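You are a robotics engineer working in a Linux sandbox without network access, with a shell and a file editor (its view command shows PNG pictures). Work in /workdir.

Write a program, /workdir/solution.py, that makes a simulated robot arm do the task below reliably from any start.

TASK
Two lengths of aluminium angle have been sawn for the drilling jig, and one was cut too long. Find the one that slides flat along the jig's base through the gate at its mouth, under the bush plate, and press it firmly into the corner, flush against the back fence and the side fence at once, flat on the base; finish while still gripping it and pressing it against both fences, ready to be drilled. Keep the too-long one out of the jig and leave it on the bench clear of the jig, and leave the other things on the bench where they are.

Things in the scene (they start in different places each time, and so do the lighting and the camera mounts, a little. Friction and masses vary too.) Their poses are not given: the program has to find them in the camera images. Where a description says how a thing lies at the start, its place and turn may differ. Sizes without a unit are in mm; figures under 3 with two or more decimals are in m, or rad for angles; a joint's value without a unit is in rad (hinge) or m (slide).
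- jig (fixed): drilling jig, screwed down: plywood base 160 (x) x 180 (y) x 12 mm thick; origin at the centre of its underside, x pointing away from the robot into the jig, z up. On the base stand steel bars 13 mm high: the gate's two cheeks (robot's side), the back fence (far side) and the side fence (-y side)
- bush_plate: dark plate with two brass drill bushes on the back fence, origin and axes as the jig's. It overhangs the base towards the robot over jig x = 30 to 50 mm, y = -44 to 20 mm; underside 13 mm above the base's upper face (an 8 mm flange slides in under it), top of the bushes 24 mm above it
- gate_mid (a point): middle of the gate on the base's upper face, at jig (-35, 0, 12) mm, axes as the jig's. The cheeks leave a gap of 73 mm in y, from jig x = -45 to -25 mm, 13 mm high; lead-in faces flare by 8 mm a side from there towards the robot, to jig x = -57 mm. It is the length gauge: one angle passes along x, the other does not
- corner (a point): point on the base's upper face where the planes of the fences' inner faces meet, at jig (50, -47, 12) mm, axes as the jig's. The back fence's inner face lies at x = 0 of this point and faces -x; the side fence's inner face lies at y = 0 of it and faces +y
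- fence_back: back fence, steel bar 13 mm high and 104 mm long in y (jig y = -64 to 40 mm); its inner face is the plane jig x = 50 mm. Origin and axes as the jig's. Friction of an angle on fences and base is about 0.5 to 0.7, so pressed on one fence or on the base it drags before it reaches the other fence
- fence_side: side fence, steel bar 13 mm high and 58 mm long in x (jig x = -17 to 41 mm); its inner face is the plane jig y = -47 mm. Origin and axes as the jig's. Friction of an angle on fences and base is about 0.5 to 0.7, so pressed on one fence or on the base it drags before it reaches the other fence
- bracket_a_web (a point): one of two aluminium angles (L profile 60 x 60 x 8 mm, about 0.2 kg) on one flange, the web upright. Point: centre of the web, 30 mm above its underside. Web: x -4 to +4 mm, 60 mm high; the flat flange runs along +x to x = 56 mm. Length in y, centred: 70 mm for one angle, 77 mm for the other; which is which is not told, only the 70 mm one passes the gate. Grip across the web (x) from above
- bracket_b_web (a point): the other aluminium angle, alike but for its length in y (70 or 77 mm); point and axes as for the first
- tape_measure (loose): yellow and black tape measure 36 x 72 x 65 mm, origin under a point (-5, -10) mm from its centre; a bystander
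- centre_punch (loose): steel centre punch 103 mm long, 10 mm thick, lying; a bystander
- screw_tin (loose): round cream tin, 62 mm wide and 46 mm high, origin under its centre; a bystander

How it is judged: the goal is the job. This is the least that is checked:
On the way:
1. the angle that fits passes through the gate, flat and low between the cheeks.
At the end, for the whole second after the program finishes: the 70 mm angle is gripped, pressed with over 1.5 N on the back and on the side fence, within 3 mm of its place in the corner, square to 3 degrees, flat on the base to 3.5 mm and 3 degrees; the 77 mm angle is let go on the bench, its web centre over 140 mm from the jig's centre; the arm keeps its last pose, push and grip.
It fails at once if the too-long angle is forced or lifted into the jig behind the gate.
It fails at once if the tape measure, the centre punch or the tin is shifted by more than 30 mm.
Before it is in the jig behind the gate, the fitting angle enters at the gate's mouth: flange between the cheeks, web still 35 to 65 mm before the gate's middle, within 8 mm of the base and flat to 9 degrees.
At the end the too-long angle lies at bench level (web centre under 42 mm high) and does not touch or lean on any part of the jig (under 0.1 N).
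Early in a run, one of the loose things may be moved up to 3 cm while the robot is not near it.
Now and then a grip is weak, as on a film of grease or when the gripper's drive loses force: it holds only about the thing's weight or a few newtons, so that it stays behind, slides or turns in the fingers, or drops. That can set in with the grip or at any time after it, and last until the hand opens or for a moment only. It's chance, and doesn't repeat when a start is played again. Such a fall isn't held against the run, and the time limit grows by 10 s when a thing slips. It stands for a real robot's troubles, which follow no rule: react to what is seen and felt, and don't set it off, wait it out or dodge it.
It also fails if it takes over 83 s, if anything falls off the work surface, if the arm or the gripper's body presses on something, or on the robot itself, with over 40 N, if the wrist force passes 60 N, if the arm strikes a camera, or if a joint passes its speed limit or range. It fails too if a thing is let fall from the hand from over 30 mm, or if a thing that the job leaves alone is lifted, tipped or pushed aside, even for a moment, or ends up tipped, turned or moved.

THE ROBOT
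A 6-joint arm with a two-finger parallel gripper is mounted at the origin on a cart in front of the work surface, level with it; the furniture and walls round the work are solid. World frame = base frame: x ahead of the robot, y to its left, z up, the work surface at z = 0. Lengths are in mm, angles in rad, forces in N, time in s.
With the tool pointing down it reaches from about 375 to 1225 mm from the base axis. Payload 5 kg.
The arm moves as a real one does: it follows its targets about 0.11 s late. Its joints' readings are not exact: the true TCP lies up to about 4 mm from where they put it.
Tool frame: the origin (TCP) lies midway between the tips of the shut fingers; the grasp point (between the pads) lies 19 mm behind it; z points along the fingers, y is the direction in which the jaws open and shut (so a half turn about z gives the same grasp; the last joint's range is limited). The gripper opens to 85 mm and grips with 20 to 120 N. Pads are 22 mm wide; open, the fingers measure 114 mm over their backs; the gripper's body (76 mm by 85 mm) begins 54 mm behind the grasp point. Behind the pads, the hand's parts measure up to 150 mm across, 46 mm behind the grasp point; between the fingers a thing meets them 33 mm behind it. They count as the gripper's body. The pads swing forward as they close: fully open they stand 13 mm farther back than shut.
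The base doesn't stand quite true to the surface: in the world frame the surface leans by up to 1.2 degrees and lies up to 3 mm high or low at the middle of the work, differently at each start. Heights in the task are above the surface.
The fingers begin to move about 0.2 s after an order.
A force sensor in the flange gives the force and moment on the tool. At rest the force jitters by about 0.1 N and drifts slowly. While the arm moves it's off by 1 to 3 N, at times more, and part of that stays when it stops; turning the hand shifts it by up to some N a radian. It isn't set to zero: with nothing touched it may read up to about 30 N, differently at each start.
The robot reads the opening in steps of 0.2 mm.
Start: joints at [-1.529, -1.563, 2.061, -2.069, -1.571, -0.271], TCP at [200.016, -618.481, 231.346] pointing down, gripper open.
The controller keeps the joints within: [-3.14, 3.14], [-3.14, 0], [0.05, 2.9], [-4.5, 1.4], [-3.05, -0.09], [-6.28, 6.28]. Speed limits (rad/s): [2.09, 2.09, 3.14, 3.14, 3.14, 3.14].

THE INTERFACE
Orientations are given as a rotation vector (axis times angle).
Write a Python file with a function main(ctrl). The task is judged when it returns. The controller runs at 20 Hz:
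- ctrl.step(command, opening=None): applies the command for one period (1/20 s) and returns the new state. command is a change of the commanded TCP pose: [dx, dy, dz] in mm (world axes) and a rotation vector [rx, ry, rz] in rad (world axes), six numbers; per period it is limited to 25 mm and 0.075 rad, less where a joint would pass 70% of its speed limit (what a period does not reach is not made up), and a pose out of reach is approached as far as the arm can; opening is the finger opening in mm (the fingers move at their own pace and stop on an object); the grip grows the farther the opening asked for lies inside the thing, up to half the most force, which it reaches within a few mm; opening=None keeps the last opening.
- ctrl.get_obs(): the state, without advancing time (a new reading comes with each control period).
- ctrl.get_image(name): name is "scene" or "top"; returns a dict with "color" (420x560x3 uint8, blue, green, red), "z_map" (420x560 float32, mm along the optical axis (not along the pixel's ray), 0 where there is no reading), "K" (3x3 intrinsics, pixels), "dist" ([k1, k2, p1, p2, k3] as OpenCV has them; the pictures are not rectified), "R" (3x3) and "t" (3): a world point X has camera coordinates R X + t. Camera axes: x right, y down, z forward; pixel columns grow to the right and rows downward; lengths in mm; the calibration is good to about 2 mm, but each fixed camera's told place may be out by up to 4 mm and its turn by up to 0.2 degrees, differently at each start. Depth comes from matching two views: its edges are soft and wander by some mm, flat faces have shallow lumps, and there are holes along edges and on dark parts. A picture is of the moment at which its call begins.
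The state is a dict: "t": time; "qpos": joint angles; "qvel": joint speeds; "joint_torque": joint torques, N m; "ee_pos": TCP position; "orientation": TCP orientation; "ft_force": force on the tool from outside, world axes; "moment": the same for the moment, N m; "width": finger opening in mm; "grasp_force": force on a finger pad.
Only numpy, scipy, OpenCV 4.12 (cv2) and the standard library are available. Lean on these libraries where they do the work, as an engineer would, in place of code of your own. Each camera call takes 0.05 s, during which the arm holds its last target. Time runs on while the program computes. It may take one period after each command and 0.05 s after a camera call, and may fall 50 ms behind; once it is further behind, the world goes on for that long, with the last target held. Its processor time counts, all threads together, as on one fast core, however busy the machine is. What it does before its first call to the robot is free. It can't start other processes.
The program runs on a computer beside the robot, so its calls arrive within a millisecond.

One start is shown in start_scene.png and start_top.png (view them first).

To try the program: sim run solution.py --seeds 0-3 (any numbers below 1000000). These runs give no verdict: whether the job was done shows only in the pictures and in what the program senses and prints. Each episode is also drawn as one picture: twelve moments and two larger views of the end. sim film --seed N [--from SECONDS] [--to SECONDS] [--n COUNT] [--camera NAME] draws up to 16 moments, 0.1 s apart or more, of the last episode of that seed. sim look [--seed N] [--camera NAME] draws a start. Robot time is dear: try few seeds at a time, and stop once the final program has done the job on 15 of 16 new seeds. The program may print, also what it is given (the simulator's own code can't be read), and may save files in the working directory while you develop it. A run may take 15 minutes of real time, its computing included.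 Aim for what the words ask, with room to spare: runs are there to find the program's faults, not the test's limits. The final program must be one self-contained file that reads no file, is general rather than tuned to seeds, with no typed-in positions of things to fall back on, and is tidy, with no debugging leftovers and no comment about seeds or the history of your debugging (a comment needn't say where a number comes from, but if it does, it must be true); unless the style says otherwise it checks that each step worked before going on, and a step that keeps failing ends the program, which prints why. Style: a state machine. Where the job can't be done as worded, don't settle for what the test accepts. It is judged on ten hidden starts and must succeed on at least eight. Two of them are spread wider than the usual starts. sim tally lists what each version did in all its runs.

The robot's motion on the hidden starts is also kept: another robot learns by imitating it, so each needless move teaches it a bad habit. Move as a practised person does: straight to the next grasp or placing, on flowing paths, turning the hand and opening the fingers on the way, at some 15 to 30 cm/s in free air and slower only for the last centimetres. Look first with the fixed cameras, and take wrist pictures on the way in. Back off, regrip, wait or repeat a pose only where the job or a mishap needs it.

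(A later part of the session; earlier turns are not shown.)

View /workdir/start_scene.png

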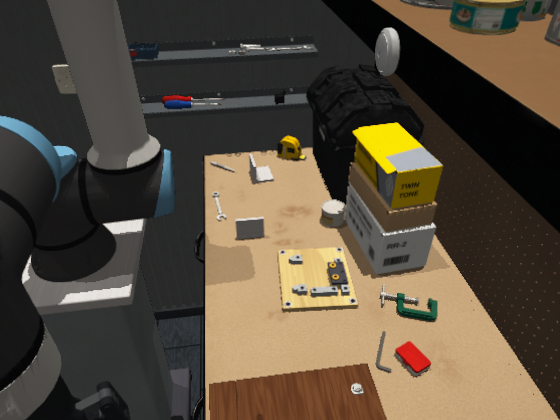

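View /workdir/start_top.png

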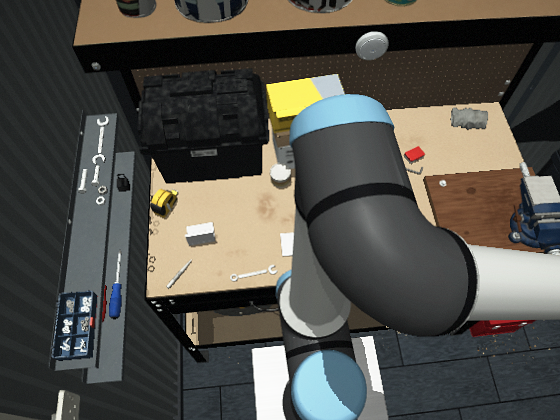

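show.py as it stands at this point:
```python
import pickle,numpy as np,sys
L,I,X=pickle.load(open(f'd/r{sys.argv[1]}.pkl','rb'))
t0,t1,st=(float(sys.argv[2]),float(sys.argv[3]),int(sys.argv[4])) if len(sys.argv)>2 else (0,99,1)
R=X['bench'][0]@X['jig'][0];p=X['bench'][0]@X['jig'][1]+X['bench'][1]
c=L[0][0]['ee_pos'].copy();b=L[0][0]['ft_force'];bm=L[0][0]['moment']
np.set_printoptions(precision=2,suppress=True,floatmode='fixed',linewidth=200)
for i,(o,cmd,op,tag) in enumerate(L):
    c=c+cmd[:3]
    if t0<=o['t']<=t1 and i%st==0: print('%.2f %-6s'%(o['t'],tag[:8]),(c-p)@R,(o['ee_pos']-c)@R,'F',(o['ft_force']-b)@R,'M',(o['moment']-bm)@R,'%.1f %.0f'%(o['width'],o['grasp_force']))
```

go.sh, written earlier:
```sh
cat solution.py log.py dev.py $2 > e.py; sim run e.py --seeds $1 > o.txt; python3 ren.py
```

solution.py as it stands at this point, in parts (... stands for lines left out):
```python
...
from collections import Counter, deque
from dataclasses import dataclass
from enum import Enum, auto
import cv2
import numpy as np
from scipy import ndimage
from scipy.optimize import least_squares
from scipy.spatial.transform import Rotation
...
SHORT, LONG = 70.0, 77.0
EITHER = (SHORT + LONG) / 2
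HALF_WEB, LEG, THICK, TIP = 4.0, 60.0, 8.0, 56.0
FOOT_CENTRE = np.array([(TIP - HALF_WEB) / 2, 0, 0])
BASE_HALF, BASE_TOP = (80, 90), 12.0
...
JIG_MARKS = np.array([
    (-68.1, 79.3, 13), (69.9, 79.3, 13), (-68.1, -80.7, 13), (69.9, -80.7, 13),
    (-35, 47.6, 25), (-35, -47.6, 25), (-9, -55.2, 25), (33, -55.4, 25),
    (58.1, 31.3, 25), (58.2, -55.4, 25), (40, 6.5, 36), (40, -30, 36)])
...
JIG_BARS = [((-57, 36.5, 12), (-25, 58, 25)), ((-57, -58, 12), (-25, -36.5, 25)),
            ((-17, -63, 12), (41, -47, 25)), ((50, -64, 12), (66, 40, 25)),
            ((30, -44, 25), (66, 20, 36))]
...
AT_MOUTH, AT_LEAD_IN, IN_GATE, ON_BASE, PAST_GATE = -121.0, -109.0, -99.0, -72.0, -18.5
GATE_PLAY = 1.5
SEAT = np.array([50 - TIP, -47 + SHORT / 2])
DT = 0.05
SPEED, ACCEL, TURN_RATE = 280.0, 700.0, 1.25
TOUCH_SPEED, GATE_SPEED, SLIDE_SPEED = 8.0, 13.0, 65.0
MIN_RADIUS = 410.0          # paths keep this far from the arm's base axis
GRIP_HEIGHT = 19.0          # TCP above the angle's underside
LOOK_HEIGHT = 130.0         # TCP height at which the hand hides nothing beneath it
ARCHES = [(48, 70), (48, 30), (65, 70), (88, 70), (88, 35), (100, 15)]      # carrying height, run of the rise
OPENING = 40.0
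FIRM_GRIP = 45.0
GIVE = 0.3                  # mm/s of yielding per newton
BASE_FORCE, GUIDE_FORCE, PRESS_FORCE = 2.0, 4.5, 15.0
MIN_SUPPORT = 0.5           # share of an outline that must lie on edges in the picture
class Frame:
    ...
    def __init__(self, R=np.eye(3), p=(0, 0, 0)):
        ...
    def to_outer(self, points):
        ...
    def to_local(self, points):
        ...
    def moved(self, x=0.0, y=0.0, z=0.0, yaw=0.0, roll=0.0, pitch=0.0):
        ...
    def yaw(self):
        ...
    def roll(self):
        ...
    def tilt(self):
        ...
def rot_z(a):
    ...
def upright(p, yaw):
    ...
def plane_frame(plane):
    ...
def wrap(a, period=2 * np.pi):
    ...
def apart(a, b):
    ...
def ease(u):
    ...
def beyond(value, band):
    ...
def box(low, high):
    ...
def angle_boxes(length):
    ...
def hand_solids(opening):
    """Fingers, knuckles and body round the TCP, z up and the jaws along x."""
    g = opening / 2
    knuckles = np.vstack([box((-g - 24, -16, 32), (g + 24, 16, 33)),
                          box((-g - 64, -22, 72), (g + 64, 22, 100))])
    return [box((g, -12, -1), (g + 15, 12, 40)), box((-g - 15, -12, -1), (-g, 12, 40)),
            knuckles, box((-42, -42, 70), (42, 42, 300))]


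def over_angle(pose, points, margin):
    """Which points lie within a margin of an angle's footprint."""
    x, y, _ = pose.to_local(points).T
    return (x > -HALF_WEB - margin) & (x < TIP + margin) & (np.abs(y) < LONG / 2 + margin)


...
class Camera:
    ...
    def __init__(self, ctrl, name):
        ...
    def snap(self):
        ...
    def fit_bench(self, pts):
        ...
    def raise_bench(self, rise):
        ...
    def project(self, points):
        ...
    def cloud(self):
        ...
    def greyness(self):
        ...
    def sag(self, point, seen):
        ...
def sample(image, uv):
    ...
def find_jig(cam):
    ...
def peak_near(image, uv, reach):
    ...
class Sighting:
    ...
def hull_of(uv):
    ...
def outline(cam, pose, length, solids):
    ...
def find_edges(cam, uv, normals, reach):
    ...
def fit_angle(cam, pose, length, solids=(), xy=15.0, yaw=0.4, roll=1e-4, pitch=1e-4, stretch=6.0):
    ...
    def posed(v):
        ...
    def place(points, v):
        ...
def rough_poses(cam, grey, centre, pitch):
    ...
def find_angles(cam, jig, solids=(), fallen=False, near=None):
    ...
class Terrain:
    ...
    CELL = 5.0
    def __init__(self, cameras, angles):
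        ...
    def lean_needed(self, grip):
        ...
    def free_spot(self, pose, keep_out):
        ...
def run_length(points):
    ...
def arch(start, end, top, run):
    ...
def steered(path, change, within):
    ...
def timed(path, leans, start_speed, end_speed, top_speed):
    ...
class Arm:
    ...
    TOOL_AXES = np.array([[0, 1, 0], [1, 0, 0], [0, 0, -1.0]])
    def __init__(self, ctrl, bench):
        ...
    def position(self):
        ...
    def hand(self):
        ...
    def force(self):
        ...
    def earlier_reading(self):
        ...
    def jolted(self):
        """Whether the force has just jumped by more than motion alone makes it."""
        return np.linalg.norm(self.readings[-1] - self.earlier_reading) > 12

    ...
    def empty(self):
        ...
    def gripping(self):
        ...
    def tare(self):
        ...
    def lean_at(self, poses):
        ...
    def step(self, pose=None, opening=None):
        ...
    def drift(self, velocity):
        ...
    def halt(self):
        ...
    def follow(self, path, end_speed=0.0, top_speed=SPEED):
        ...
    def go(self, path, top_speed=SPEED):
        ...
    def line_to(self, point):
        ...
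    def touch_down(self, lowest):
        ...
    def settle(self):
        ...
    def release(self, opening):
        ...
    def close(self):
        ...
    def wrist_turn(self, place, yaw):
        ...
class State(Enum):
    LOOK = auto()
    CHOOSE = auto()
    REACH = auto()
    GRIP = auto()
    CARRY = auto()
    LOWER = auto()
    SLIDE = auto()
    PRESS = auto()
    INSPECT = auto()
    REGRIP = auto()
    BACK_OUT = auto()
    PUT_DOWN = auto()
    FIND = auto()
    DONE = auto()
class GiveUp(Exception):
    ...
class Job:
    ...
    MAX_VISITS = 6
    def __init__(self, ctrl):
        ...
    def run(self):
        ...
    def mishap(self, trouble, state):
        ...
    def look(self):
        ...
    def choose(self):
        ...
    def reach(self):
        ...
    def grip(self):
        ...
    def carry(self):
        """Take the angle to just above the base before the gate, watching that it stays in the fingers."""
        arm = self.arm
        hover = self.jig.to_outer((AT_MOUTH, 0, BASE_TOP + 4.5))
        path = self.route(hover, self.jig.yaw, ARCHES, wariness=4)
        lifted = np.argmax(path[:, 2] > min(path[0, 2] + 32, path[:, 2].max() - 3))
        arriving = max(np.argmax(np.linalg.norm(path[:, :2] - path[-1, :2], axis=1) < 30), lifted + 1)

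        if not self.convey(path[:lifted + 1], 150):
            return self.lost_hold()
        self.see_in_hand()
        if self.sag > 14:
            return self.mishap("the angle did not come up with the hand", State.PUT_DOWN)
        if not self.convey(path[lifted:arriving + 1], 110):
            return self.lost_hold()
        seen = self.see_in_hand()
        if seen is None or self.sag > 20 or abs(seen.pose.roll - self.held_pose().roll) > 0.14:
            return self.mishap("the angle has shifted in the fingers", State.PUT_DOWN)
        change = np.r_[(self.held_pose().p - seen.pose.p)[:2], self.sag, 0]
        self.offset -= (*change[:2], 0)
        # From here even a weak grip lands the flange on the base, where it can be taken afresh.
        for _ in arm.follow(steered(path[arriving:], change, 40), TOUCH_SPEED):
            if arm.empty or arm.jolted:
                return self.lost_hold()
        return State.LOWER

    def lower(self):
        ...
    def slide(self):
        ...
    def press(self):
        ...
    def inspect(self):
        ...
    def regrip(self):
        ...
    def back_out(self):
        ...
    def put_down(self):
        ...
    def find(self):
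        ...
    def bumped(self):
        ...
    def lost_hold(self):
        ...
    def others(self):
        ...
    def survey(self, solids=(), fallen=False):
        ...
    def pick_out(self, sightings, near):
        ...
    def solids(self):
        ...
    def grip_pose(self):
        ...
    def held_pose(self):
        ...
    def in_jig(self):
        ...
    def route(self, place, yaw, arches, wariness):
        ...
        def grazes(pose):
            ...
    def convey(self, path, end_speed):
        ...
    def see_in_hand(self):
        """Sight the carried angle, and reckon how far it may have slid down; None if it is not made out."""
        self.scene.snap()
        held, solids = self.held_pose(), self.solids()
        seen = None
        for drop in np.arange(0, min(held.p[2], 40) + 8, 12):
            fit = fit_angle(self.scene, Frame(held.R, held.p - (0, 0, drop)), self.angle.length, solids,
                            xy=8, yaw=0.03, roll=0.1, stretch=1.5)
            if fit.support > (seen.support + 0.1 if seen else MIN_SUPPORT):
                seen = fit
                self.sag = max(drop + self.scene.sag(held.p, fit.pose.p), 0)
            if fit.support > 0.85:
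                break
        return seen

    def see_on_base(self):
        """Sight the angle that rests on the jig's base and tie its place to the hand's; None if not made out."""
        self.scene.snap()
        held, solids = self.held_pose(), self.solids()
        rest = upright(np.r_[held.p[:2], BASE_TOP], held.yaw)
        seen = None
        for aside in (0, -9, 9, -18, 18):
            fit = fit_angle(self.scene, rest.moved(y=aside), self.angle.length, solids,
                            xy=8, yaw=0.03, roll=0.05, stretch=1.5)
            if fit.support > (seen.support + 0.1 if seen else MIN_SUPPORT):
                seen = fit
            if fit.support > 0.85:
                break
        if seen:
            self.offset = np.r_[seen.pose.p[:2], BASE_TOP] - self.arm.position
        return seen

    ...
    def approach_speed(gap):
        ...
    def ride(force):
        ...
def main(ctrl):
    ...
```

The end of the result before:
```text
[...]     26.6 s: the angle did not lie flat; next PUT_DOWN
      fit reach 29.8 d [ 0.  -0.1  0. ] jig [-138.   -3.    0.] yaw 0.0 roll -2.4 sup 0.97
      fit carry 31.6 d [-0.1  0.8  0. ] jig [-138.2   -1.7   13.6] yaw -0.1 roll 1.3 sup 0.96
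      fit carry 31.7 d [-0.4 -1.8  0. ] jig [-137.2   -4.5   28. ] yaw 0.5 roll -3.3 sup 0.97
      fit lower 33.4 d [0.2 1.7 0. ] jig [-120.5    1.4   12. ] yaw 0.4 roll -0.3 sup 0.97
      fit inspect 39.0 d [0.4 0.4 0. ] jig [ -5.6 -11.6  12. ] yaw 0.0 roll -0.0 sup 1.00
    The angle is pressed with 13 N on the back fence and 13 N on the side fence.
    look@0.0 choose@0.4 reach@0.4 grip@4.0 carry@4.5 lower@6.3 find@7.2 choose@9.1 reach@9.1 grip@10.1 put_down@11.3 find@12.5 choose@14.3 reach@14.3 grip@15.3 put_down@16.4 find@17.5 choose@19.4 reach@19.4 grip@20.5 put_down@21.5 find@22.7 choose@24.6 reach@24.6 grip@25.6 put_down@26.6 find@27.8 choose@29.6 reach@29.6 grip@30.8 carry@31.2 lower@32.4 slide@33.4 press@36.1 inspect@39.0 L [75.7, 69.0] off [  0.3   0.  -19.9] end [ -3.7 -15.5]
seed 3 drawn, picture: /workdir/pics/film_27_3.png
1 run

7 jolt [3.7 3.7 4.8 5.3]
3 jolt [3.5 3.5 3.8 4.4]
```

```bash
cd /workdir; python3 show.py 3 10.1 12.7 2; python3 show.py 7 11 16.3 3
```

View /workdir/pics/film_26_7.png

```text
10.11 reach  [-126.59   -1.14   26.12] [-0.12  0.14  3.09] F [-0.66 -0.43 -0.63] M [-0.03  0.13 -0.00] 40.0 0
10.21 grip   [-126.59   -1.14   26.12] [-0.08  0.11  0.54] F [-0.73 -1.05 -0.22] M [-0.04  0.12 -0.01] 40.0 0
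10.31 grip   [-126.59   -1.14   26.12] [-0.03  0.06  0.02] F [-0.91 -1.44 -0.03] M [-0.03  0.12  0.00] 40.0 0
10.41 grip   [-126.59   -1.14   26.12] [ 0.01  0.02 -0.01] F [-0.76 -1.32 -0.27] M [-0.04  0.11 -0.01] 26.6 0
10.51 grip   [-126.59   -1.14   26.12] [ 0.27 -0.36  0.34] F [-15.33   6.44  40.86] M [2.12 2.61 0.13] 14.7 58
10.61 grip   [-127.07   -1.04   28.15] [ 1.08 -0.86 -0.74] F [-5.71  5.46 30.08] M [1.88 0.18 0.18] 14.0 56
10.71 grip   [-127.07   -1.04   29.44] [ 1.25 -1.06 -0.32] F [ 0.24  0.57 19.84] M [ 0.54 -1.07  0.10] 12.7 53
10.81 grip   [-127.07   -1.04   30.38] [ 1.32 -1.22  0.13] F [ 0.89 -0.02 19.72] M [ 0.25 -1.38  0.05] 11.8 54
10.91 grip   [-127.07   -1.04   31.20] [ 1.34 -1.26  0.34] F [ 1.52 -0.02 21.23] M [ 0.24 -1.63  0.03] 11.1 55
11.01 grip   [-127.07   -1.04   32.10] [ 1.31 -1.24  0.29] F [ 2.05 -0.70 17.42] M [-0.02 -1.52  0.01] 10.4 54
11.11 grip   [-127.07   -1.04   32.93] [ 1.39 -1.28  0.36] F [ 2.67 -0.57 18.73] M [ 0.10 -1.85  0.02] 9.5 56
11.21 grip   [-127.07   -1.04   33.91] [ 1.45 -1.31  0.27] F [ 3.75 -0.20 19.74] M [ 0.16 -2.16  0.02] 8.9 57
11.31 put_down [-127.09   -1.04   35.26] [ 1.47 -1.32 -0.25] F [ 4.24  0.03 18.87] M [ 0.22 -2.39  0.01] 8.2 58
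11.41 put_down [-127.44   -1.18   41.83] [ 1.64 -1.06 -4.88] F [ 3.70 -1.27  8.85] M [-0.16 -1.59 -0.03] 7.1 58
11.51 put_down [-127.64   -1.53   43.37] [-0.09  0.36 -1.14] F [-0.95 -0.11 -0.82] M [ 0.05  0.24 -0.00] 7.1 59
11.61 put_down [-127.64   -1.53   42.97] [ 0.04 -0.03  0.85] F [-0.63 -0.63 -2.37] M [-0.02  0.15  0.00] 7.1 59
11.71 put_down [-127.64   -1.53   42.17] [-0.04  0.11  0.77] F [-0.98 -0.49 -2.25] M [-0.02  0.16 -0.01] 7.1 59
11.81 put_down [-127.64   -1.53   41.37] [-0.06  0.13  0.73] F [-1.18 -0.78 -2.78] M [-0.02  0.16 -0.01] 7.1 59
11.91 put_down [-127.64   -1.53   40.57] [-0.07  0.14  0.72] F [-0.36 -0.80 -2.68] M [-0.01  0.14 -0.00] 7.1 59
12.01 put_down [-127.64   -1.53   39.77] [-0.07  0.13  0.72] F [-0.58 -0.71 -2.48] M [-0.03  0.15 -0.01] 7.1 59
12.11 put_down [-127.64   -1.53   38.97] [-0.07  0.13  0.72] F [-0.52 -0.70 -2.00] M [-0.02  0.16 -0.01] 7.1 59
12.21 put_down [-127.64   -1.53   38.17] [-0.08  0.13  0.72] F [-0.88 -0.55 -1.93] M [-0.02  0.15  0.00] 7.1 59
12.31 put_down [-127.64   -1.53   37.37] [-0.08  0.13  0.72] F [-0.55 -0.83 -2.05] M [-0.03  0.15 -0.00] 7.1 59
12.41 put_down [-127.64   -1.53   36.57] [0.02 0.01 0.83] F [-3.26  0.21  8.16] M [0.27 0.51 0.04] 7.1 60
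12.51 find   [-127.64   -1.53   37.70] [ 0.25 -0.22 -0.28] F [ 0.12 -0.23  2.21] M [ 0.01 -0.43  0.02] 7.1 59
12.61 find   [-127.64   -1.53   37.70] [ 0.06 -0.03 -0.07] F [-0.53 -0.54 -1.66] M [-0.09  0.07 -0.01] 7.1 59
11.07 slide  [-107.96   -2.36   31.07] [-1.47  0.00  0.01] F [-0.52 -0.96 -0.62] M [-0.19  0.15  0.04] 7.3 59
11.22 slide  [-106.01   -2.36   31.06] [-1.37 -0.03  0.01] F [-1.19 -1.80  0.28] M [-0.22  0.21  0.02] 7.3 59
11.37 slide  [-104.06   -2.36   31.07] [-1.40 -0.06 -0.02] F [-2.42 -3.53  0.07] M [-0.74  0.78  0.01] 7.3 59
11.52 slide  [-102.68   -2.61   31.10] [-1.17 -0.17 -0.04] F [-9.54 -9.54  2.62] M [-2.48  2.82 -0.04] 7.3 59
11.67 slide  [-103.16   -3.24   31.20] [-0.18 -0.01 -0.10] F [-6.33 -8.29 -0.28] M [-2.08  2.01 -0.03] 7.3 59
11.82 slide  [-101.96   -3.66   31.19] [-1.11  0.09 -0.08] F [-6.16 -6.81  0.11] M [-1.69  1.86 -0.01] 7.3 59
11.97 slide  [-101.23   -4.04   31.18] [-0.88 -0.02 -0.07] F [-7.30 -7.74 -0.14] M [-2.05  2.22 -0.03] 7.3 59
12.12 slide  [-100.85   -4.49   31.18] [-0.67  0.00 -0.07] F [-7.59 -6.85  1.38] M [-1.81  2.28 -0.03] 7.3 59
12.27 slide  [-101.17   -4.74   31.34] [-0.22 -0.01 -0.26] F [-7.76 -4.34  2.54] M [-1.14  2.34  0.02] 7.3 60
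12.42 slide  [-100.07   -4.90   31.33] [-1.28  0.15 -0.19] F [-9.59 -3.39  3.42] M [-0.86  2.78  0.02] 7.3 60
12.57 slide  [-100.65   -4.91   31.70] [-0.49  0.07 -0.55] F [-11.01  -3.25   3.78] M [-0.88  3.12  0.03] 7.3 60
12.72 slide  [-100.15   -5.00   31.68] [-1.11  0.14 -0.30] F [-5.84 -4.39 -2.90] M [-1.14  1.99 -0.03] 7.3 58
12.87 slide  [-100.19   -5.05   31.75] [-0.80  0.21 -0.53] F [-15.73  -1.23   7.65] M [-0.44  4.38  0.01] 7.3 60
13.02 slide  [-100.61   -5.07   31.89] [-0.53  0.17 -0.46] F [-5.76 -4.17 -4.04] M [-1.06  2.01 -0.03] 7.3 58
13.17 slide  [-100.01   -5.16   31.77] [-1.03  0.29 -0.39] F [-12.74  -2.59   3.28] M [-0.65  3.71  0.01] 7.3 60
13.32 slide  [-100.60   -5.16   31.93] [-0.50  0.20 -0.54] F [-7.90 -3.41 -1.19] M [-0.77  2.53  0.00] 7.3 59
13.47 back_out [-103.73   -5.18   32.24] [ 2.21  0.18 -0.67] F [-1.86 -2.57 -3.21] M [-0.46  0.89  0.02] 7.3 59
13.62 back_out [-112.22   -5.18   33.15] [ 5.55  0.03 -0.69] F [ 0.62 -1.23 -2.48] M [-0.14  0.03  0.06] 7.3 59
13.77 back_out [-118.71   -5.18   33.85] [ 4.03  0.02 -0.49] F [ 0.46 -2.02 -2.01] M [-0.15  0.12  0.06] 7.3 59
13.92 put_down [-119.46   -5.49   37.50] [ 0.47  0.43 -3.23] F [ 0.31 -1.61 -3.12] M [-0.13  0.12  0.06] 7.3 59
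14.07 put_down [-125.34  -14.95   47.77] [ 4.31  7.40 -6.44] F [ 0.60 -0.44 -2.44] M [ 0.05 -0.03  0.06] 7.3 59
14.22 put_down [-139.22  -37.28   48.65] [ 9.45 15.02 -0.76] F [-0.74 -0.65 -0.87] M [-0.06  0.02  0.06] 7.3 59
14.37 put_down [-153.59  -60.40   48.65] [ 9.97 15.88 -0.07] F [ 0.81 -0.42 -3.25] M [-0.14  0.07  0.06] 7.3 59
14.52 put_down [-167.96  -83.51   48.65] [ 9.95 15.94 -0.08] F [ 0.03 -0.87 -2.79] M [-0.13  0.07  0.05] 7.3 59
14.67 put_down [-179.32 -101.79   45.48] [ 7.63 12.10  2.78] F [-0.11 -1.61 -1.71] M [-0.25  0.13  0.05] 7.3 59
14.82 put_down [-183.19 -108.01   32.65] [2.65 3.79 8.43] F [ 0.22 -1.96 -1.11] M [-0.31  0.14  0.06] 7.3 59
14.97 put_down [-183.42 -108.38   26.65] [0.16 0.51 3.80] F [-0.11 -2.32 -2.00] M [-0.20  0.10  0.05] 7.3 59
15.12 put_down [-183.42 -108.38   25.45] [-0.12  0.18  0.91] F [ 0.52 -1.54 -1.61] M [-0.16  0.07  0.05] 7.3 59
15.27 put_down [-183.42 -108.38   24.25] [-0.07  0.11  0.74] F [ 0.31 -1.87 -1.84] M [-0.15  0.07  0.06] 7.3 59
15.42 put_down [-183.42 -108.38   23.05] [-0.05  0.10  0.74] F [ 0.02 -1.56 -1.90] M [-0.15  0.08  0.05] 7.3 59
15.57 put_down [-183.42 -108.38   21.85] [-0.05  0.10  0.75] F [-0.34 -1.62 -1.17] M [-0.15  0.08  0.05] 7.3 59
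15.72 put_down [-183.42 -108.38   20.65] [-0.05  0.10  0.75] F [ 0.11 -1.94 -1.62] M [-0.16  0.07  0.05] 7.3 59
15.87 put_down [-183.42 -108.38   19.45] [-0.06  0.09  0.75] F [-0.47 -1.05 -1.36] M [-0.14  0.07  0.05] 7.3 59
16.02 put_down [-183.42 -108.38   18.25] [ 0.03 -0.02  0.85] F [-1.67  1.69 12.37] M [0.41 0.46 0.03] 7.3 61
16.17 find   [-183.42 -108.38   19.49] [ 0.07 -0.13 -0.19] F [-0.56 -1.18 -1.22] M [-0.14  0.07  0.05] 7.3 59
```

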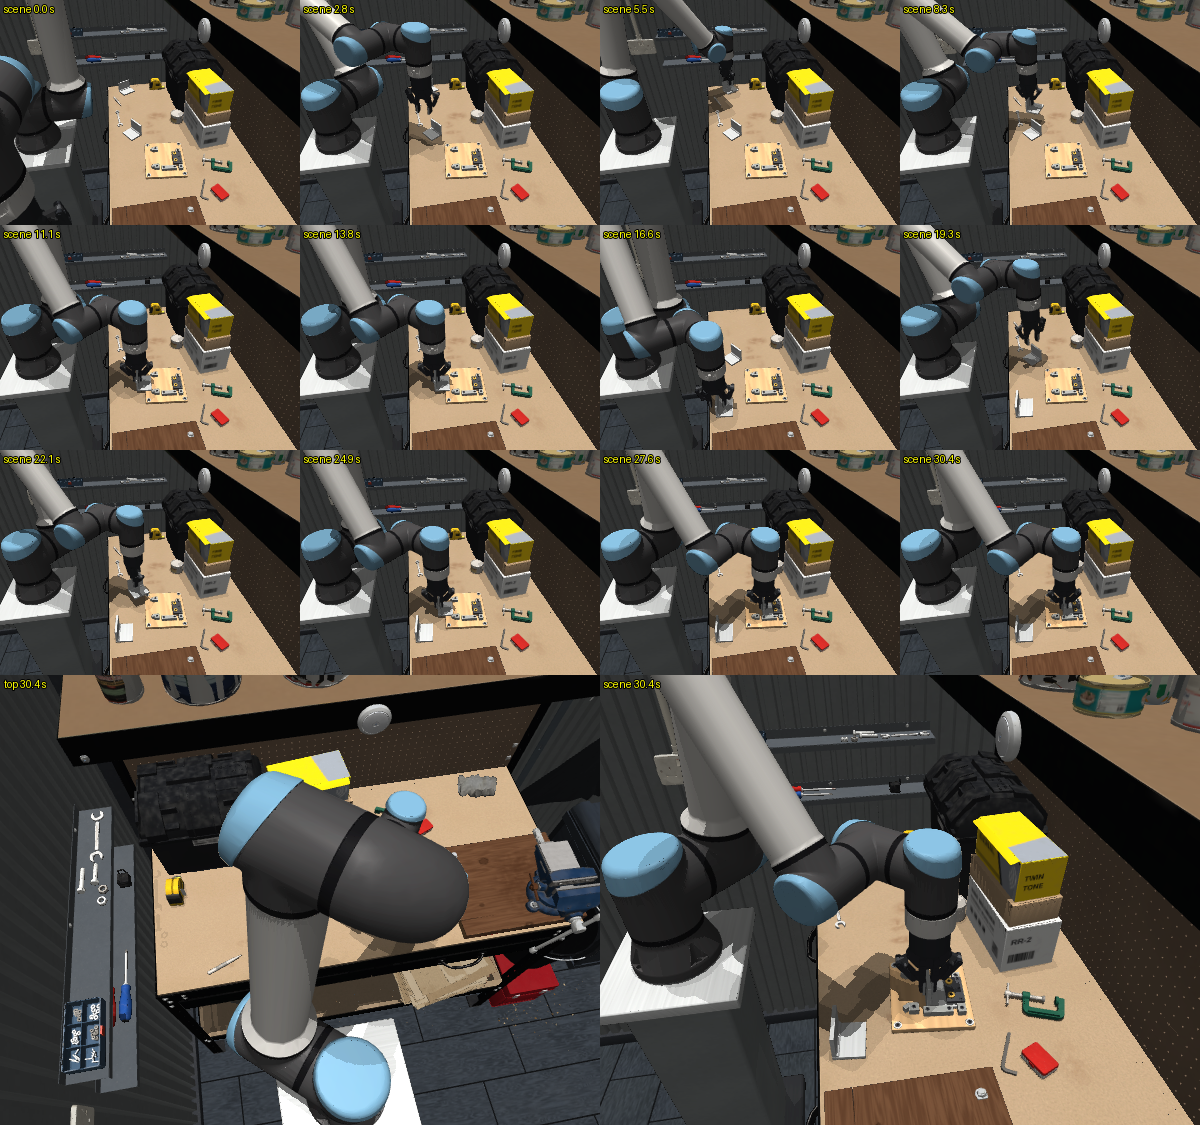

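```bash
cd /workdir; cat > t4.py <<'E'
from solution import *
import pickle,sys
class C:
    def __init__(s,d):s.d=d
    def get_image(s,n):return s.d[n]
    def get_obs(s):return s.d['obs']
for k in sys.argv[1:]:
    L,I,X=pickle.load(open(f'd/r{k}.pkl','rb'))
    c=C({'scene':I[0][2],'top':I[1][2],'obs':L[0][0]});j=Job(c);j.look();j.choose()
    ts=np.array([l[0]['t'] for l in L]);tags=[l[3] for l in L]
    il=max(i for i,t in enumerate(tags) if t=='lower')
    ip=[i for i,t in enumerate(tags) if t=='press' and i>il]
    F=np.array([L[i][0]['ft_force'] for i in ip])@j.arm.bench.R@j.jig.R;F-=F[3]
    P=j.jig.to_local(j.arm.bench.to_local([L[i][0]['ee_pos'] for i in ip]))
    yc=P[np.argmax(F[:,1]>2.5),1]
    out=[]
    for ii in (il,len(L)-2):
        t,n,im=min(I,key=lambda a:abs(a[0]-ts[ii]));c.d['scene']=im;j.scene.snap();j.arm.obs=L[np.argmin(abs(ts-t))][0]
        tcp=j.jig.to_local(j.arm.position);g=j.jig.moved(*((AT_MOUTH,0) if ii==il else SEAT),12)
        for ln,roll,st in ((j.angle.length,.05,1.5),(70,1e-4,1e-2),(70,1e-4,4)):
            s=fit_angle(j.scene,g,ln,j.solids(),xy=8,yaw=.03,roll=roll,stretch=st);y=j.jig.to_local(s.pose.p)[1]
            out.append('%.1f(L%.1f)'%(y-tcp[1]+yc,s.length))
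        out.append('yaw %.2f |'%np.degrees(s.pose.yaw-j.jig.yaw))
    print(k,*out)
E
python3 t4.py 1 3 7 8 9 10 11
```

```text
1 -13.5(L68.3) -13.1(L70.0) -13.1(L70.0) yaw 0.57 | -13.1(L68.4) -12.1(L70.0) -12.1(L70.1) yaw 0.26 |
3 -13.4(L69.0) -12.8(L70.0) -12.9(L69.8) yaw 0.32 | -11.7(L69.0) -11.2(L70.0) -11.2(L69.9) yaw 0.08 |
7 -13.2(L68.4) -12.3(L70.0) -12.4(L69.8) yaw 0.08 | -11.3(L68.4) -10.6(L70.0) -10.6(L69.9) yaw 0.07 |
8 -12.9(L69.2) -12.8(L70.0) -12.7(L70.3) yaw 0.33 | -11.5(L69.1) -11.2(L70.0) -11.2(L69.9) yaw -0.10 |
9 -12.8(L69.5) -12.6(L70.0) -12.6(L70.1) yaw 0.15 | -11.4(L69.5) -11.1(L70.0) -11.1(L69.9) yaw 0.04 |
10 -13.3(L69.3) -12.7(L70.0) -13.3(L68.6) yaw 0.11 | -12.1(L69.5) -11.8(L70.0) -11.8(L70.0) yaw 0.47 |
11 -12.1(L70.1) -12.2(L70.0) -12.4(L69.6) yaw 0.19 | -11.3(L70.2) -11.4(L70.0) -11.4(L70.0) yaw 0.01 |
```

```bash
cd /workdir; cat > t5.py <<'E'
from solution import *
import solution,pickle,sys
class C:
    def __init__(s,d):s.d=d
    def get_image(s,n):return s.d[n]
    def get_obs(s):return s.d['obs']
def hs(opening):
    g=opening/2
    link=np.array([(x,y,z) for y in (-15,15) for x,z in ((g,38),(g+22,38),(g+56,74),(g+56,92),(g,92))])
    return [box((g,-11,-1),(g+14,11,40)),box((-g-14,-11,-1),(-g,11,40)),link,link*(-1,1,1),box((-40,-38,73),(40,38,300))]
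T=[]
for k,tg in ((1,'lower'),(9,'lower'),(11,'lower'),(10,'inspect'),(9,'grip'),(11,'grip'),(8,'lower'),(3,'grip')):
    L,I,X=pickle.load(open(f'd/r{k}.pkl','rb'))
    c=C({'scene':I[0][2],'top':I[1][2],'obs':L[0][0]});j=Job(c);j.look();j.choose()
    ts=np.array([l[0]['t'] for l in L]);il=max(i for i,l in enumerate(L) if l[3]==tg)
    t,n,im=min([a for a in I if a[1]=='scene'],key=lambda a:abs(a[0]-ts[il]));j.arm.obs=L[np.argmin(abs(ts-t))][0]
    h=j.arm.hand;m=np.rint(j.scene.project(h.p)).astype(int)-(45,55)
    a=cv2.resize(im['color'][m[1]:m[1]+90,m[0]:m[0]+90],None,fx=5,fy=5,interpolation=2);a=(255*(a/255)**.6).astype(np.uint8)
    for f,col in ((hand_solids,(255,0,0)),(hs,(0,0,255))):
        for s in f(j.arm.obs['width']):
            uv=(j.scene.project(h.to_outer(s)-j.to_arm)-m)*5+2
            cv2.polylines(a,[cv2.convexHull(uv.astype(np.int32))],True,col)
    T.append(a)
cv2.imwrite('z.png',np.vstack([np.hstack(T[:4]),np.hstack(T[4:])]))
E
python3 t5.py
```

View /workdir/z.png

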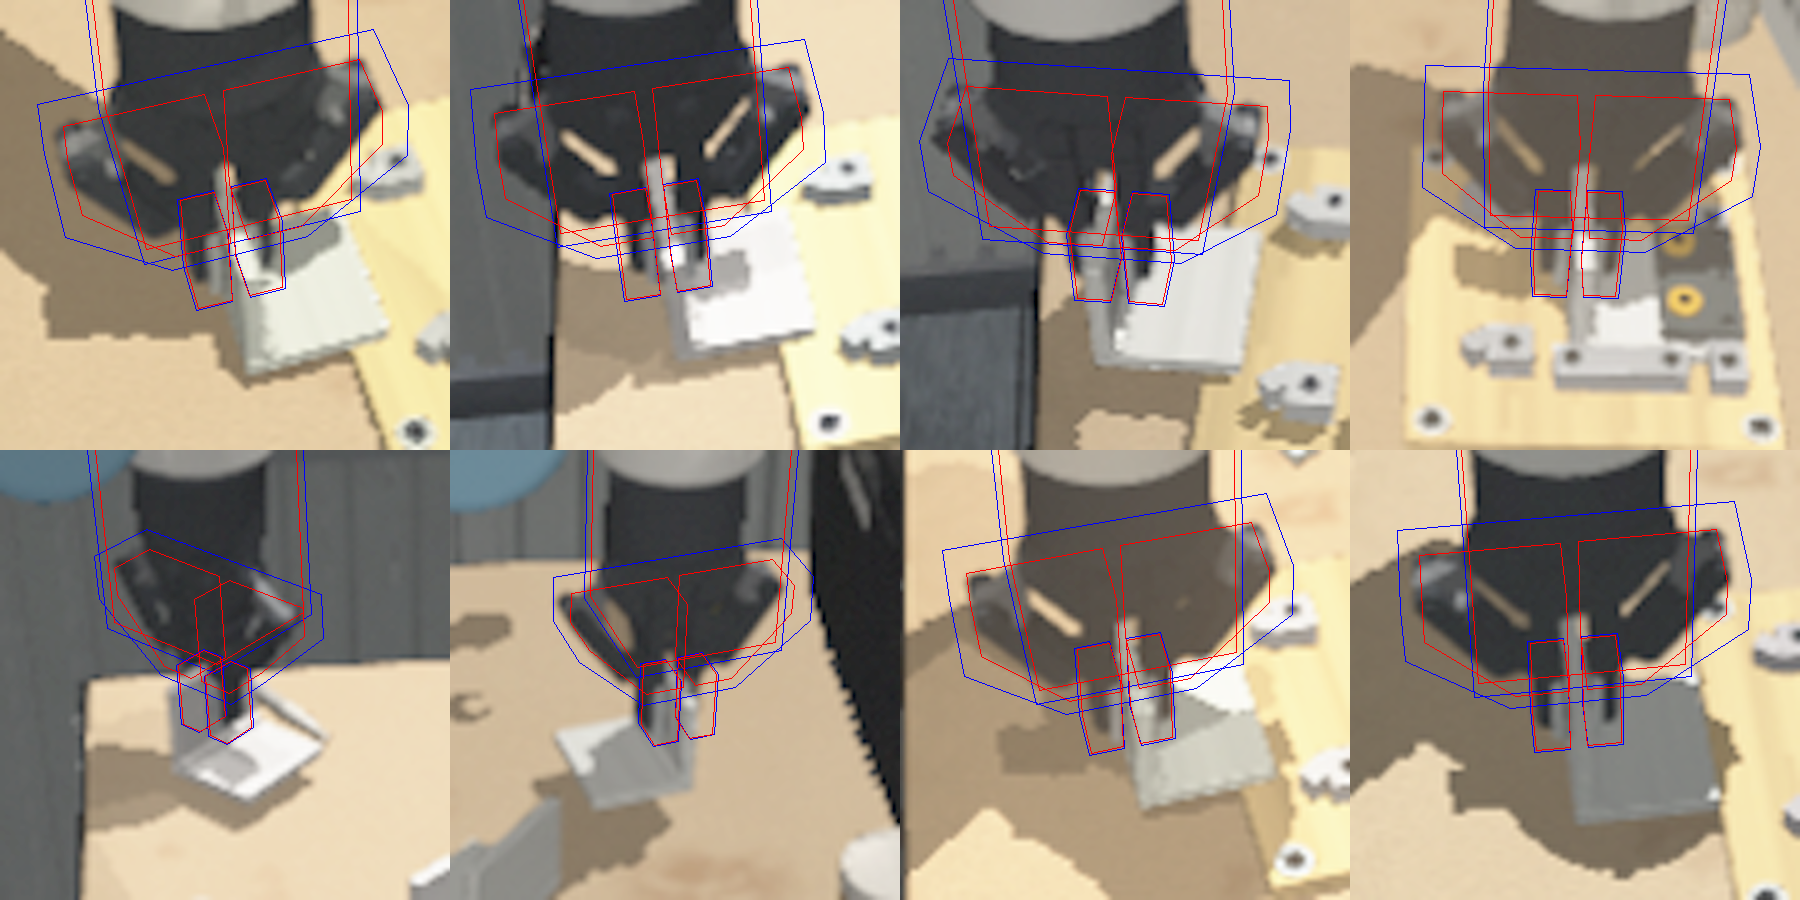

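```bash
cd /workdir; python3 - <<'E'
s=open('solution.py').read()
def rep(a,b,n=1):
    global s
    assert s.count(a)==n,(s.count(a),a)
    s=s.replace(a,b)
a=s.index('    knuckles = np.vstack');b=s.index('def over_angle')
s=s[:a]+'''    finger = box((g, -11, 0), (g + 14, 11, 40))
    link = np.vstack([box((g, -13, 36), (g + 22, 13, 37)), box((g, -13, 84), (g + 58, 13, 96))])
    body = np.array([rot_z(a) @ (39, 0, z) for a in np.arange(8) * np.pi / 4 for z in (90, 300)])
    return [finger, finger * (-1, 1, 1), link, link * (-1, 1, 1), body]


'''+s[b:]
rep('"""Fingers, knuckles and body round','"""Fingers, their links and the body round')
rep('Frame(held.R, held.p - (0, 0, drop)), self.angle.length, solids','Frame(held.R, held.p - (0, 0, drop)), SHORT, solids')
rep('rest.moved(y=aside), self.angle.length, solids','rest.moved(y=aside), SHORT, solids')
rep('roll=0.1, stretch=1.5','roll=0.1, stretch=3')
rep('roll=0.05, stretch=1.5','roll=0.05, stretch=3')
# a jolt is a force that arises
rep('''        """Whether the force has just jumped by more than motion alone makes it."""
        return np.linalg.norm(self.readings[-1] - self.earlier_reading) > 12
''','''        """Whether the force has just grown by more than motion alone makes it."""
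        now, earlier = self.readings[-1], self.earlier_reading
        return np.linalg.norm(now - earlier) > 12 and np.linalg.norm(now - self.zero) > np.linalg.norm(earlier - self.zero)
''')
open('solution.py','w').write(s)
s=open('t4.py').read().replace("(j.angle.length,.05,1.5)","(70,.05,3)").replace("'%.1f(L%.1f)'%(y-tcp[1]+yc,s.length)","'%.1f(L%.1f r%.1f s%.2f)'%(y-tcp[1]+yc,s.length,np.degrees(s.pose.roll),s.support)").replace(",(70,1e-4,4)","")
open('t4.py','w').write(s)
E
python3 t4.py 1 3 7 8 9 10 11
```

```text
1 -13.6(L68.7 r0.2 s1.00) -13.0(L70.0 r-0.0 s1.00) yaw 0.47 | -12.3(L70.0 r-0.2 s1.00) -12.3(L70.0 r-0.0 s0.92) yaw 0.37 |
3 -13.6(L69.2 r-0.8 s0.98) -12.8(L70.0 r-0.0 s0.96) yaw 0.12 | -11.3(L70.0 r-0.1 s1.00) -11.2(L70.0 r-0.0 s1.00) yaw 0.05 |
7 -12.9(L69.6 r-0.7 s0.93) -12.5(L70.0 r-0.0 s0.92) yaw -0.15 | -10.7(L69.9 r-0.1 s1.00) -10.6(L70.0 r-0.0 s1.00) yaw 0.13 |
8 -12.8(L69.7 r0.4 s1.00) -12.8(L70.0 r0.0 s1.00) yaw 0.27 | -11.3(L70.0 r0.1 s1.00) -11.1(L70.0 r0.0 s1.00) yaw -0.12 |
9 -12.8(L69.7 r-0.1 s0.96) -12.7(L70.0 r-0.0 s0.95) yaw 0.09 | -11.1(L70.0 r-0.0 s1.00) -11.1(L70.0 r-0.0 s1.00) yaw 0.01 |
10 -13.2(L69.4 r-0.7 s0.99) -12.8(L70.0 r-0.0 s0.97) yaw -0.13 | -11.8(L70.0 r-0.1 s1.00) -11.8(L70.0 r-0.0 s1.00) yaw 0.48 |
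11 -12.7(L69.1 r0.1 s1.00) -12.3(L70.0 r-0.0 s1.00) yaw 0.08 | -11.4(L70.0 r-0.2 s0.94) -11.4(L70.0 r-0.0 s0.94) yaw 0.01 |
```

```bash
cd /workdir; python3 - <<'E'
s=open('solution.py').read()
def rep(a,b,n=1):
    global s
    assert s.count(a)==n,(s.count(a),a)
    s=s.replace(a,b)
rep('roll=0.05, stretch=3','roll=0.05, stretch=0.3')
rep('min(path[0, 2] + 32, path[:, 2].max() - 3)','min(path[0, 2] + 34, path[:, 2].max() - 3)')
rep('if self.sag > 14:','if self.sag > 10:')
rep('''        return np.linalg.norm(now - earlier) > 12 and np.linalg.norm(now - self.zero) > np.linalg.norm(earlier - self.zero)
''','''        jump, force, earlier_force = np.linalg.norm([now - earlier, now - self.zero, earlier - self.zero], axis=1)
        return jump > 12 and force > earlier_force
''')
open('solution.py','w').write(s)
E
sh go.sh 3 i2.py | grep -v '  fit'; sh go.sh 100-103
```

```text
seed 3: ran (26.62 s, 0.82 s of it while the program computed)
  peaks (forces smoothed over 0.04 s; joint_speed as a share of its limit): {'wrist_N': 37.6, 'joint_speed': 0.32}
  printed:
    11.3 s: the angle did not lie flat; next PUT_DOWN
    The angle is pressed with 13 N on the back fence and 13 N on the side fence.
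    look@0.0 choose@0.4 reach@0.4 grip@4.0 carry@4.5 lower@6.3 find@7.2 choose@9.1 reach@9.1 grip@10.2 put_down@11.3 find@14.4 choose@16.3 reach@16.3 grip@17.4 carry@17.9 lower@18.9 slide@19.7 press@22.4 inspect@25.2 L [75.7, 69.0] off [  0.2   1.1 -19. ] end [ -3.8 -15.3]
seed 3 drawn, picture: /workdir/pics/film_28_3.png
1 run

seed 100: ran (15.8 s, 0.25 s of it while the program computed)
  peaks (forces smoothed over 0.04 s; joint_speed as a share of its limit): {'wrist_N': 24.91, 'joint_speed': 0.6}
  printed:
      fit reach 3.8 d [ 0.  -0.3 -0. ] jig [ 32.1 347.6  -0. ] yaw -0.2 roll -0.0 sup 0.99
      fit carry 5.3 d [-1.  -3.1  0. ] jig [ 30.8 343.4  15.3] yaw 0.3 roll -0.4 sup 1.00
      fit carry 7.1 d [-0.3  5.3 -0. ] jig [-103.5   47.7   84.9] yaw 0.4 roll -0.3 sup 0.95
      fit lower 8.6 d [-1.4 -2.9  0. ] jig [-121.6   -3.3   12. ] yaw 0.1 roll -0.7 sup 0.96
      fit inspect 14.4 d [ 0.2 -0.3  0. ] jig [ -5.8 -12.3  12. ] yaw 0.0 roll -0.0 sup 1.00
    The angle is pressed with 16 N on the back fence and 15 N on the side fence.
    look@0.0 choose@0.3 reach@0.3 grip@4.5 carry@5.0 lower@7.7 slide@8.6 press@11.3 inspect@14.4 L [68.7, 76.0] off [  1.6   5.9 -17.8] end [ -3.6 -14.7]
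seed 101: ran (15.49 s, 0.34 s of it while the program computed)
  peaks (forces smoothed over 0.04 s; joint_speed as a share of its limit): {'wrist_N': 21.66, 'joint_speed': 0.35}
  printed:
      fit reach 3.5 d [20.5 15.  -0. ] jig [-95.7 235.   -0. ] yaw -2.5 roll 0.0 sup 0.14
      fit reach 3.5 d [-0.2 -4.4  0. ] jig [-141.2  204.9    0. ] yaw -5.6 roll 0.0 sup 1.00
      fit reach 3.5 d [-3.7 -2.9  0. ] jig [-163.8  179.6    0. ] yaw -5.8 roll -0.0 sup 0.31
      fit reach 3.5 d [-3.6 -0.   0. ] jig [-165.8  187.3    0. ] yaw -5.4 roll -0.0 sup 0.20
      fit carry 5.3 d [-1.5 -0.1  0. ] jig [-142.9  200.6   18.8] yaw 0.5 roll 0.2 sup 0.96
      fit carry 7.2 d [-0.4  6.6  0. ] jig [-125.3   48.    46.1] yaw 0.8 roll -1.1 sup 1.00
      fit lower 8.5 d [1.8 1.4 0. ] jig [-119.     1.3   12. ] yaw 0.3 roll -1.0 sup 0.96
      fit inspect 14.1 d [0.2 0.5 0. ] jig [ -5.8 -11.5  12. ] yaw -0.0 roll 0.0 sup 1.00
    The angle is pressed with 13 N on the back fence and 14 N on the side fence.
    look@0.0 choose@0.4 reach@0.4 grip@4.4 carry@4.9 lower@7.7 slide@8.5 press@11.2 inspect@14.1 L [70.0, 76.1] off [ -0.4   9.9 -18.6] end [ -3.7 -15.4]
seed 102: ran (14.92 s, 0.37 s of it while the program computed)
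  peaks (forces smoothed over 0.04 s; joint_speed as a share of its limit): {'wrist_N': 23.88, 'joint_speed': 0.52}
  printed:
      fit reach 3.8 d [-2.2 -9.5 -0. ] jig [ 14.9 231.7  -0. ] yaw 1.4 roll 0.0 sup 0.33
      fit reach 3.8 d [ 1.6 -4.   0. ] jig [ -4.5 234.8   0. ] yaw -4.6 roll 0.0 sup 0.96
      fit reach 3.8 d [-3.2  1.8  0. ] jig [ -4.5 234.9   0. ] yaw -1.0 roll 0.0 sup 0.73
      fit carry 5.6 d [ 1.4  4.2 -0. ] jig [ -5.7 235.3  18.4] yaw 0.0 roll 0.3 sup 0.94
      fit carry 6.9 d [1.3 5.3 0. ] jig [-99.4  47.2  46.6] yaw 0.7 roll 0.5 sup 1.00
      fit lower 8.1 d [0.  0.9 0. ] jig [-120.7    0.7   12. ] yaw -0.5 roll 0.4 sup 1.00
      fit inspect 13.6 d [0.1 0.1 0. ] jig [ -5.9 -11.9  12. ] yaw 0.0 roll -0.0 sup 1.00
    The angle is pressed with 14 N on the back fence and 14 N on the side fence.
    look@0.0 choose@0.4 reach@0.4 grip@4.7 carry@5.2 lower@7.4 slide@8.1 press@10.8 inspect@13.5 L [70.1, 77.7] off [ -2.    6.4 -19.1] end [ -3.6 -14. ]
seed 103: ran (21.13 s, 0.33 s of it while the program computed)
  peaks (forces smoothed over 0.04 s; joint_speed as a share of its limit): {'wrist_N': 5.41, 'joint_speed': 0.6}
  printed:
      fit reach 4.1 d [-0.2 -1.8  0. ] jig [151.5 400.2   0. ] yaw 0.5 roll 0.0 sup 0.70
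      fit carry 5.6 d [ 0.3  2.1 -0. ] jig [151.1 401.5  15.3] yaw 0.3 roll -0.4 sup 0.72
      fit carry 5.6 d [ 2.7 19.9 -0. ] jig [156.1 418.8   3.3] yaw 0.2 roll -0.7 sup 0.71
      fit carry 7.6 d [-2.5  9.3 -0. ] jig [-93.8  46.   84.8] yaw 0.0 roll -0.4 sup 0.89
      fit lower 9.0 d [-0.2 -0.3  0. ] jig [-121.2   -0.4   12. ] yaw 0.1 roll -0.9 sup 0.99
    13.4 s: the angle slips in the fingers; next REGRIP
      fit regrip 13.8 d [0. 0. 0.] jig [ -8.  -16.5  12. ] yaw 0.0 roll 0.0 sup 0.00
      fit regrip 13.8 d [0. 0. 0.] jig [ -8.  -25.5  12. ] yaw 0.0 roll 0.0 sup 0.00
      fit regrip 13.8 d [0. 0. 0.] jig [-8.  -7.5 12. ] yaw 0.0 roll 0.0 sup 0.00
      fit regrip 13.8 d [-1.3  6.1  0. ] jig [ -8.3 -28.3  12. ] yaw 0.3 roll -0.4 sup 0.79
      fit regrip 13.8 d [0. 0. 0.] jig [-8.   1.5 12. ] yaw 0.0 roll 0.0 sup 0.00
      fit regrip 14.6 d [-0.4  0.3  0. ] jig [ -8.6 -28.1  12. ] yaw 0.3 roll -0.0 sup 0.91
    14.6 s: the angle slips in the fingers; next REGRIP
      fit regrip 15.0 d [ 0.1 -0.1  0. ] jig [ -8.7 -28.1  12. ] yaw 0.3 roll 0.0 sup 0.81
      fit regrip 15.0 d [-1.2  8.6  0. ] jig [ -8.7 -28.4  12. ] yaw 0.4 roll -0.5 sup 0.81
      fit regrip 15.0 d [0. 0. 0.] jig [ -8.7 -19.   12. ] yaw 0.0 roll 0.0 sup 0.00
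      fit regrip 15.0 d [0.1 0.  0. ] jig [ -8.6 -46.   12. ] yaw 0.0 roll -0.0 sup 0.12
      fit regrip 15.0 d [0. 0. 0.] jig [ -8.7 -10.   12. ] yaw 0.0 roll 0.0 sup 0.00
      fit regrip 15.6 d [-0.2  0.   0. ] jig [ -8.7 -28.1  12. ] yaw 0.3 roll 0.0 sup 0.91
    15.6 s: the angle slips in the fingers; next REGRIP
      fit regrip 16.0 d [ 0.3 -0.1  0. ] jig [ -8.5 -28.1  12. ] yaw 0.3 roll 0.1 sup 0.84
      fit regrip 16.0 d [-1.   8.5  0. ] jig [ -8.6 -28.3  12. ] yaw 0.3 roll -0.5 sup 0.82
      fit regrip 16.0 d [0. 0. 0.] jig [ -8.8 -18.9  12. ] yaw 0.0 roll 0.0 sup 0.00
      fit regrip 16.0 d [0.2 0.  0. ] jig [ -8.6 -45.9  12. ] yaw 0.1 roll -0.1 sup 0.12
      fit regrip 16.0 d [0. 0. 0.] jig [-8.8 -9.9 12. ] yaw 0.0 roll 0.0 sup 0.00
      fit regrip 16.7 d [-0.1 -0.   0. ] jig [ -8.6 -28.1  12. ] yaw 0.3 roll 0.0 sup 0.91
    16.7 s: the angle slips in the fingers; next REGRIP
      fit regrip 17.1 d [ 0.1 -0.1  0. ] jig [ -8.5 -28.1  12. ] yaw 0.3 roll 0.1 sup 0.82
      fit regrip 17.1 d [-1.2  8.5  0. ] jig [ -8.6 -28.4  12. ] yaw 0.4 roll -0.5 sup 0.82
      fit regrip 17.1 d [0. 0. 0.] jig [ -8.7 -18.9  12. ] yaw 0.0 roll 0.0 sup 0.00
      fit regrip 17.1 d [0.2 0.  0. ] jig [ -8.5 -45.9  12. ] yaw 0.1 roll -0.1 sup 0.10
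      fit regrip 17.1 d [0. 0. 0.] jig [-8.7 -9.9 12. ] yaw 0.0 roll 0.0 sup 0.00
      fit regrip 17.7 d [0. 0. 0.] jig [ -8.4 -28.1  12. ] yaw 0.3 roll -0.0 sup 0.91
    17.7 s: the angle slips in the fingers; next REGRIP
      fit regrip 18.1 d [ 0.2 -0.2  0. ] jig [ -8.4 -28.1  12. ] yaw 0.4 roll 0.0 sup 0.79
      fit regrip 18.1 d [-1.   8.4  0. ] jig [ -8.3 -28.4  12. ] yaw 0.4 roll -0.5 sup 0.79
      fit regrip 18.1 d [0. 0. 0.] jig [ -8.5 -18.9  12. ] yaw 0.0 roll 0.0 sup 0.00
      fit regrip 18.1 d [0.3 0.  0. ] jig [ -8.2 -45.9  12. ] yaw 0.1 roll -0.1 sup 0.10
      fit regrip 18.1 d [0. 0. 0.] jig [-8.5 -9.9 12. ] yaw 0.0 roll 0.0 sup 0.00
      fit regrip 18.8 d [0.  0.1 0. ] jig [ -8.3 -28.1  12. ] yaw 0.3 roll 0.0 sup 0.88
    18.8 s: the angle slips in the fingers; next REGRIP
      fit regrip 19.2 d [ 0.1 -0.2  0. ] jig [ -8.3 -28.1  12. ] yaw 0.3 roll -0.0 sup 0.82
      fit regrip 19.2 d [-1.2  8.5  0. ] jig [ -8.3 -28.4  12. ] yaw 0.4 roll -0.5 sup 0.79
      fit regrip 19.2 d [0. 0. 0.] jig [ -8.4 -18.9  12. ] yaw 0.0 roll 0.0 sup 0.00
      fit regrip 19.2 d [0.1 0.  0. ] jig [ -8.2 -45.9  12. ] yaw 0.1 roll -0.1 sup 0.12
      fit regrip 19.2 d [0. 0. 0.] jig [-8.4 -9.9 12. ] yaw 0.0 roll 0.0 sup 0.00
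      fit regrip 19.8 d [-0.3  0.   0. ] jig [ -8.5 -28.1  12. ] yaw 0.3 roll -0.0 sup 0.91
    Stopped in PRESS: it keeps failing; last trouble: the angle slips in the fingers
    look@0.0 choose@0.4 reach@0.4 grip@4.8 carry@5.3 lower@8.2 slide@9.0 press@11.7 regrip@13.4 press@14.6 regrip@14.6 press@15.6 regrip@15.6 press@16.7 regrip@16.7 press@17.7 regrip@17.7 press@18.8 regrip@18.8 L [75.7, 69.0] off [ -2.2  -5.  -19.1] end [ -8.6 -28.1]
seed 100 drawn, picture: /workdir/pics/film_32_100.png
seed 101 drawn, picture: /workdir/pics/film_32_101.png
seed 102 drawn, picture: /workdir/pics/film_32_102.png
seed 103 drawn, picture: /workdir/pics/film_32_103.png
4 run
```

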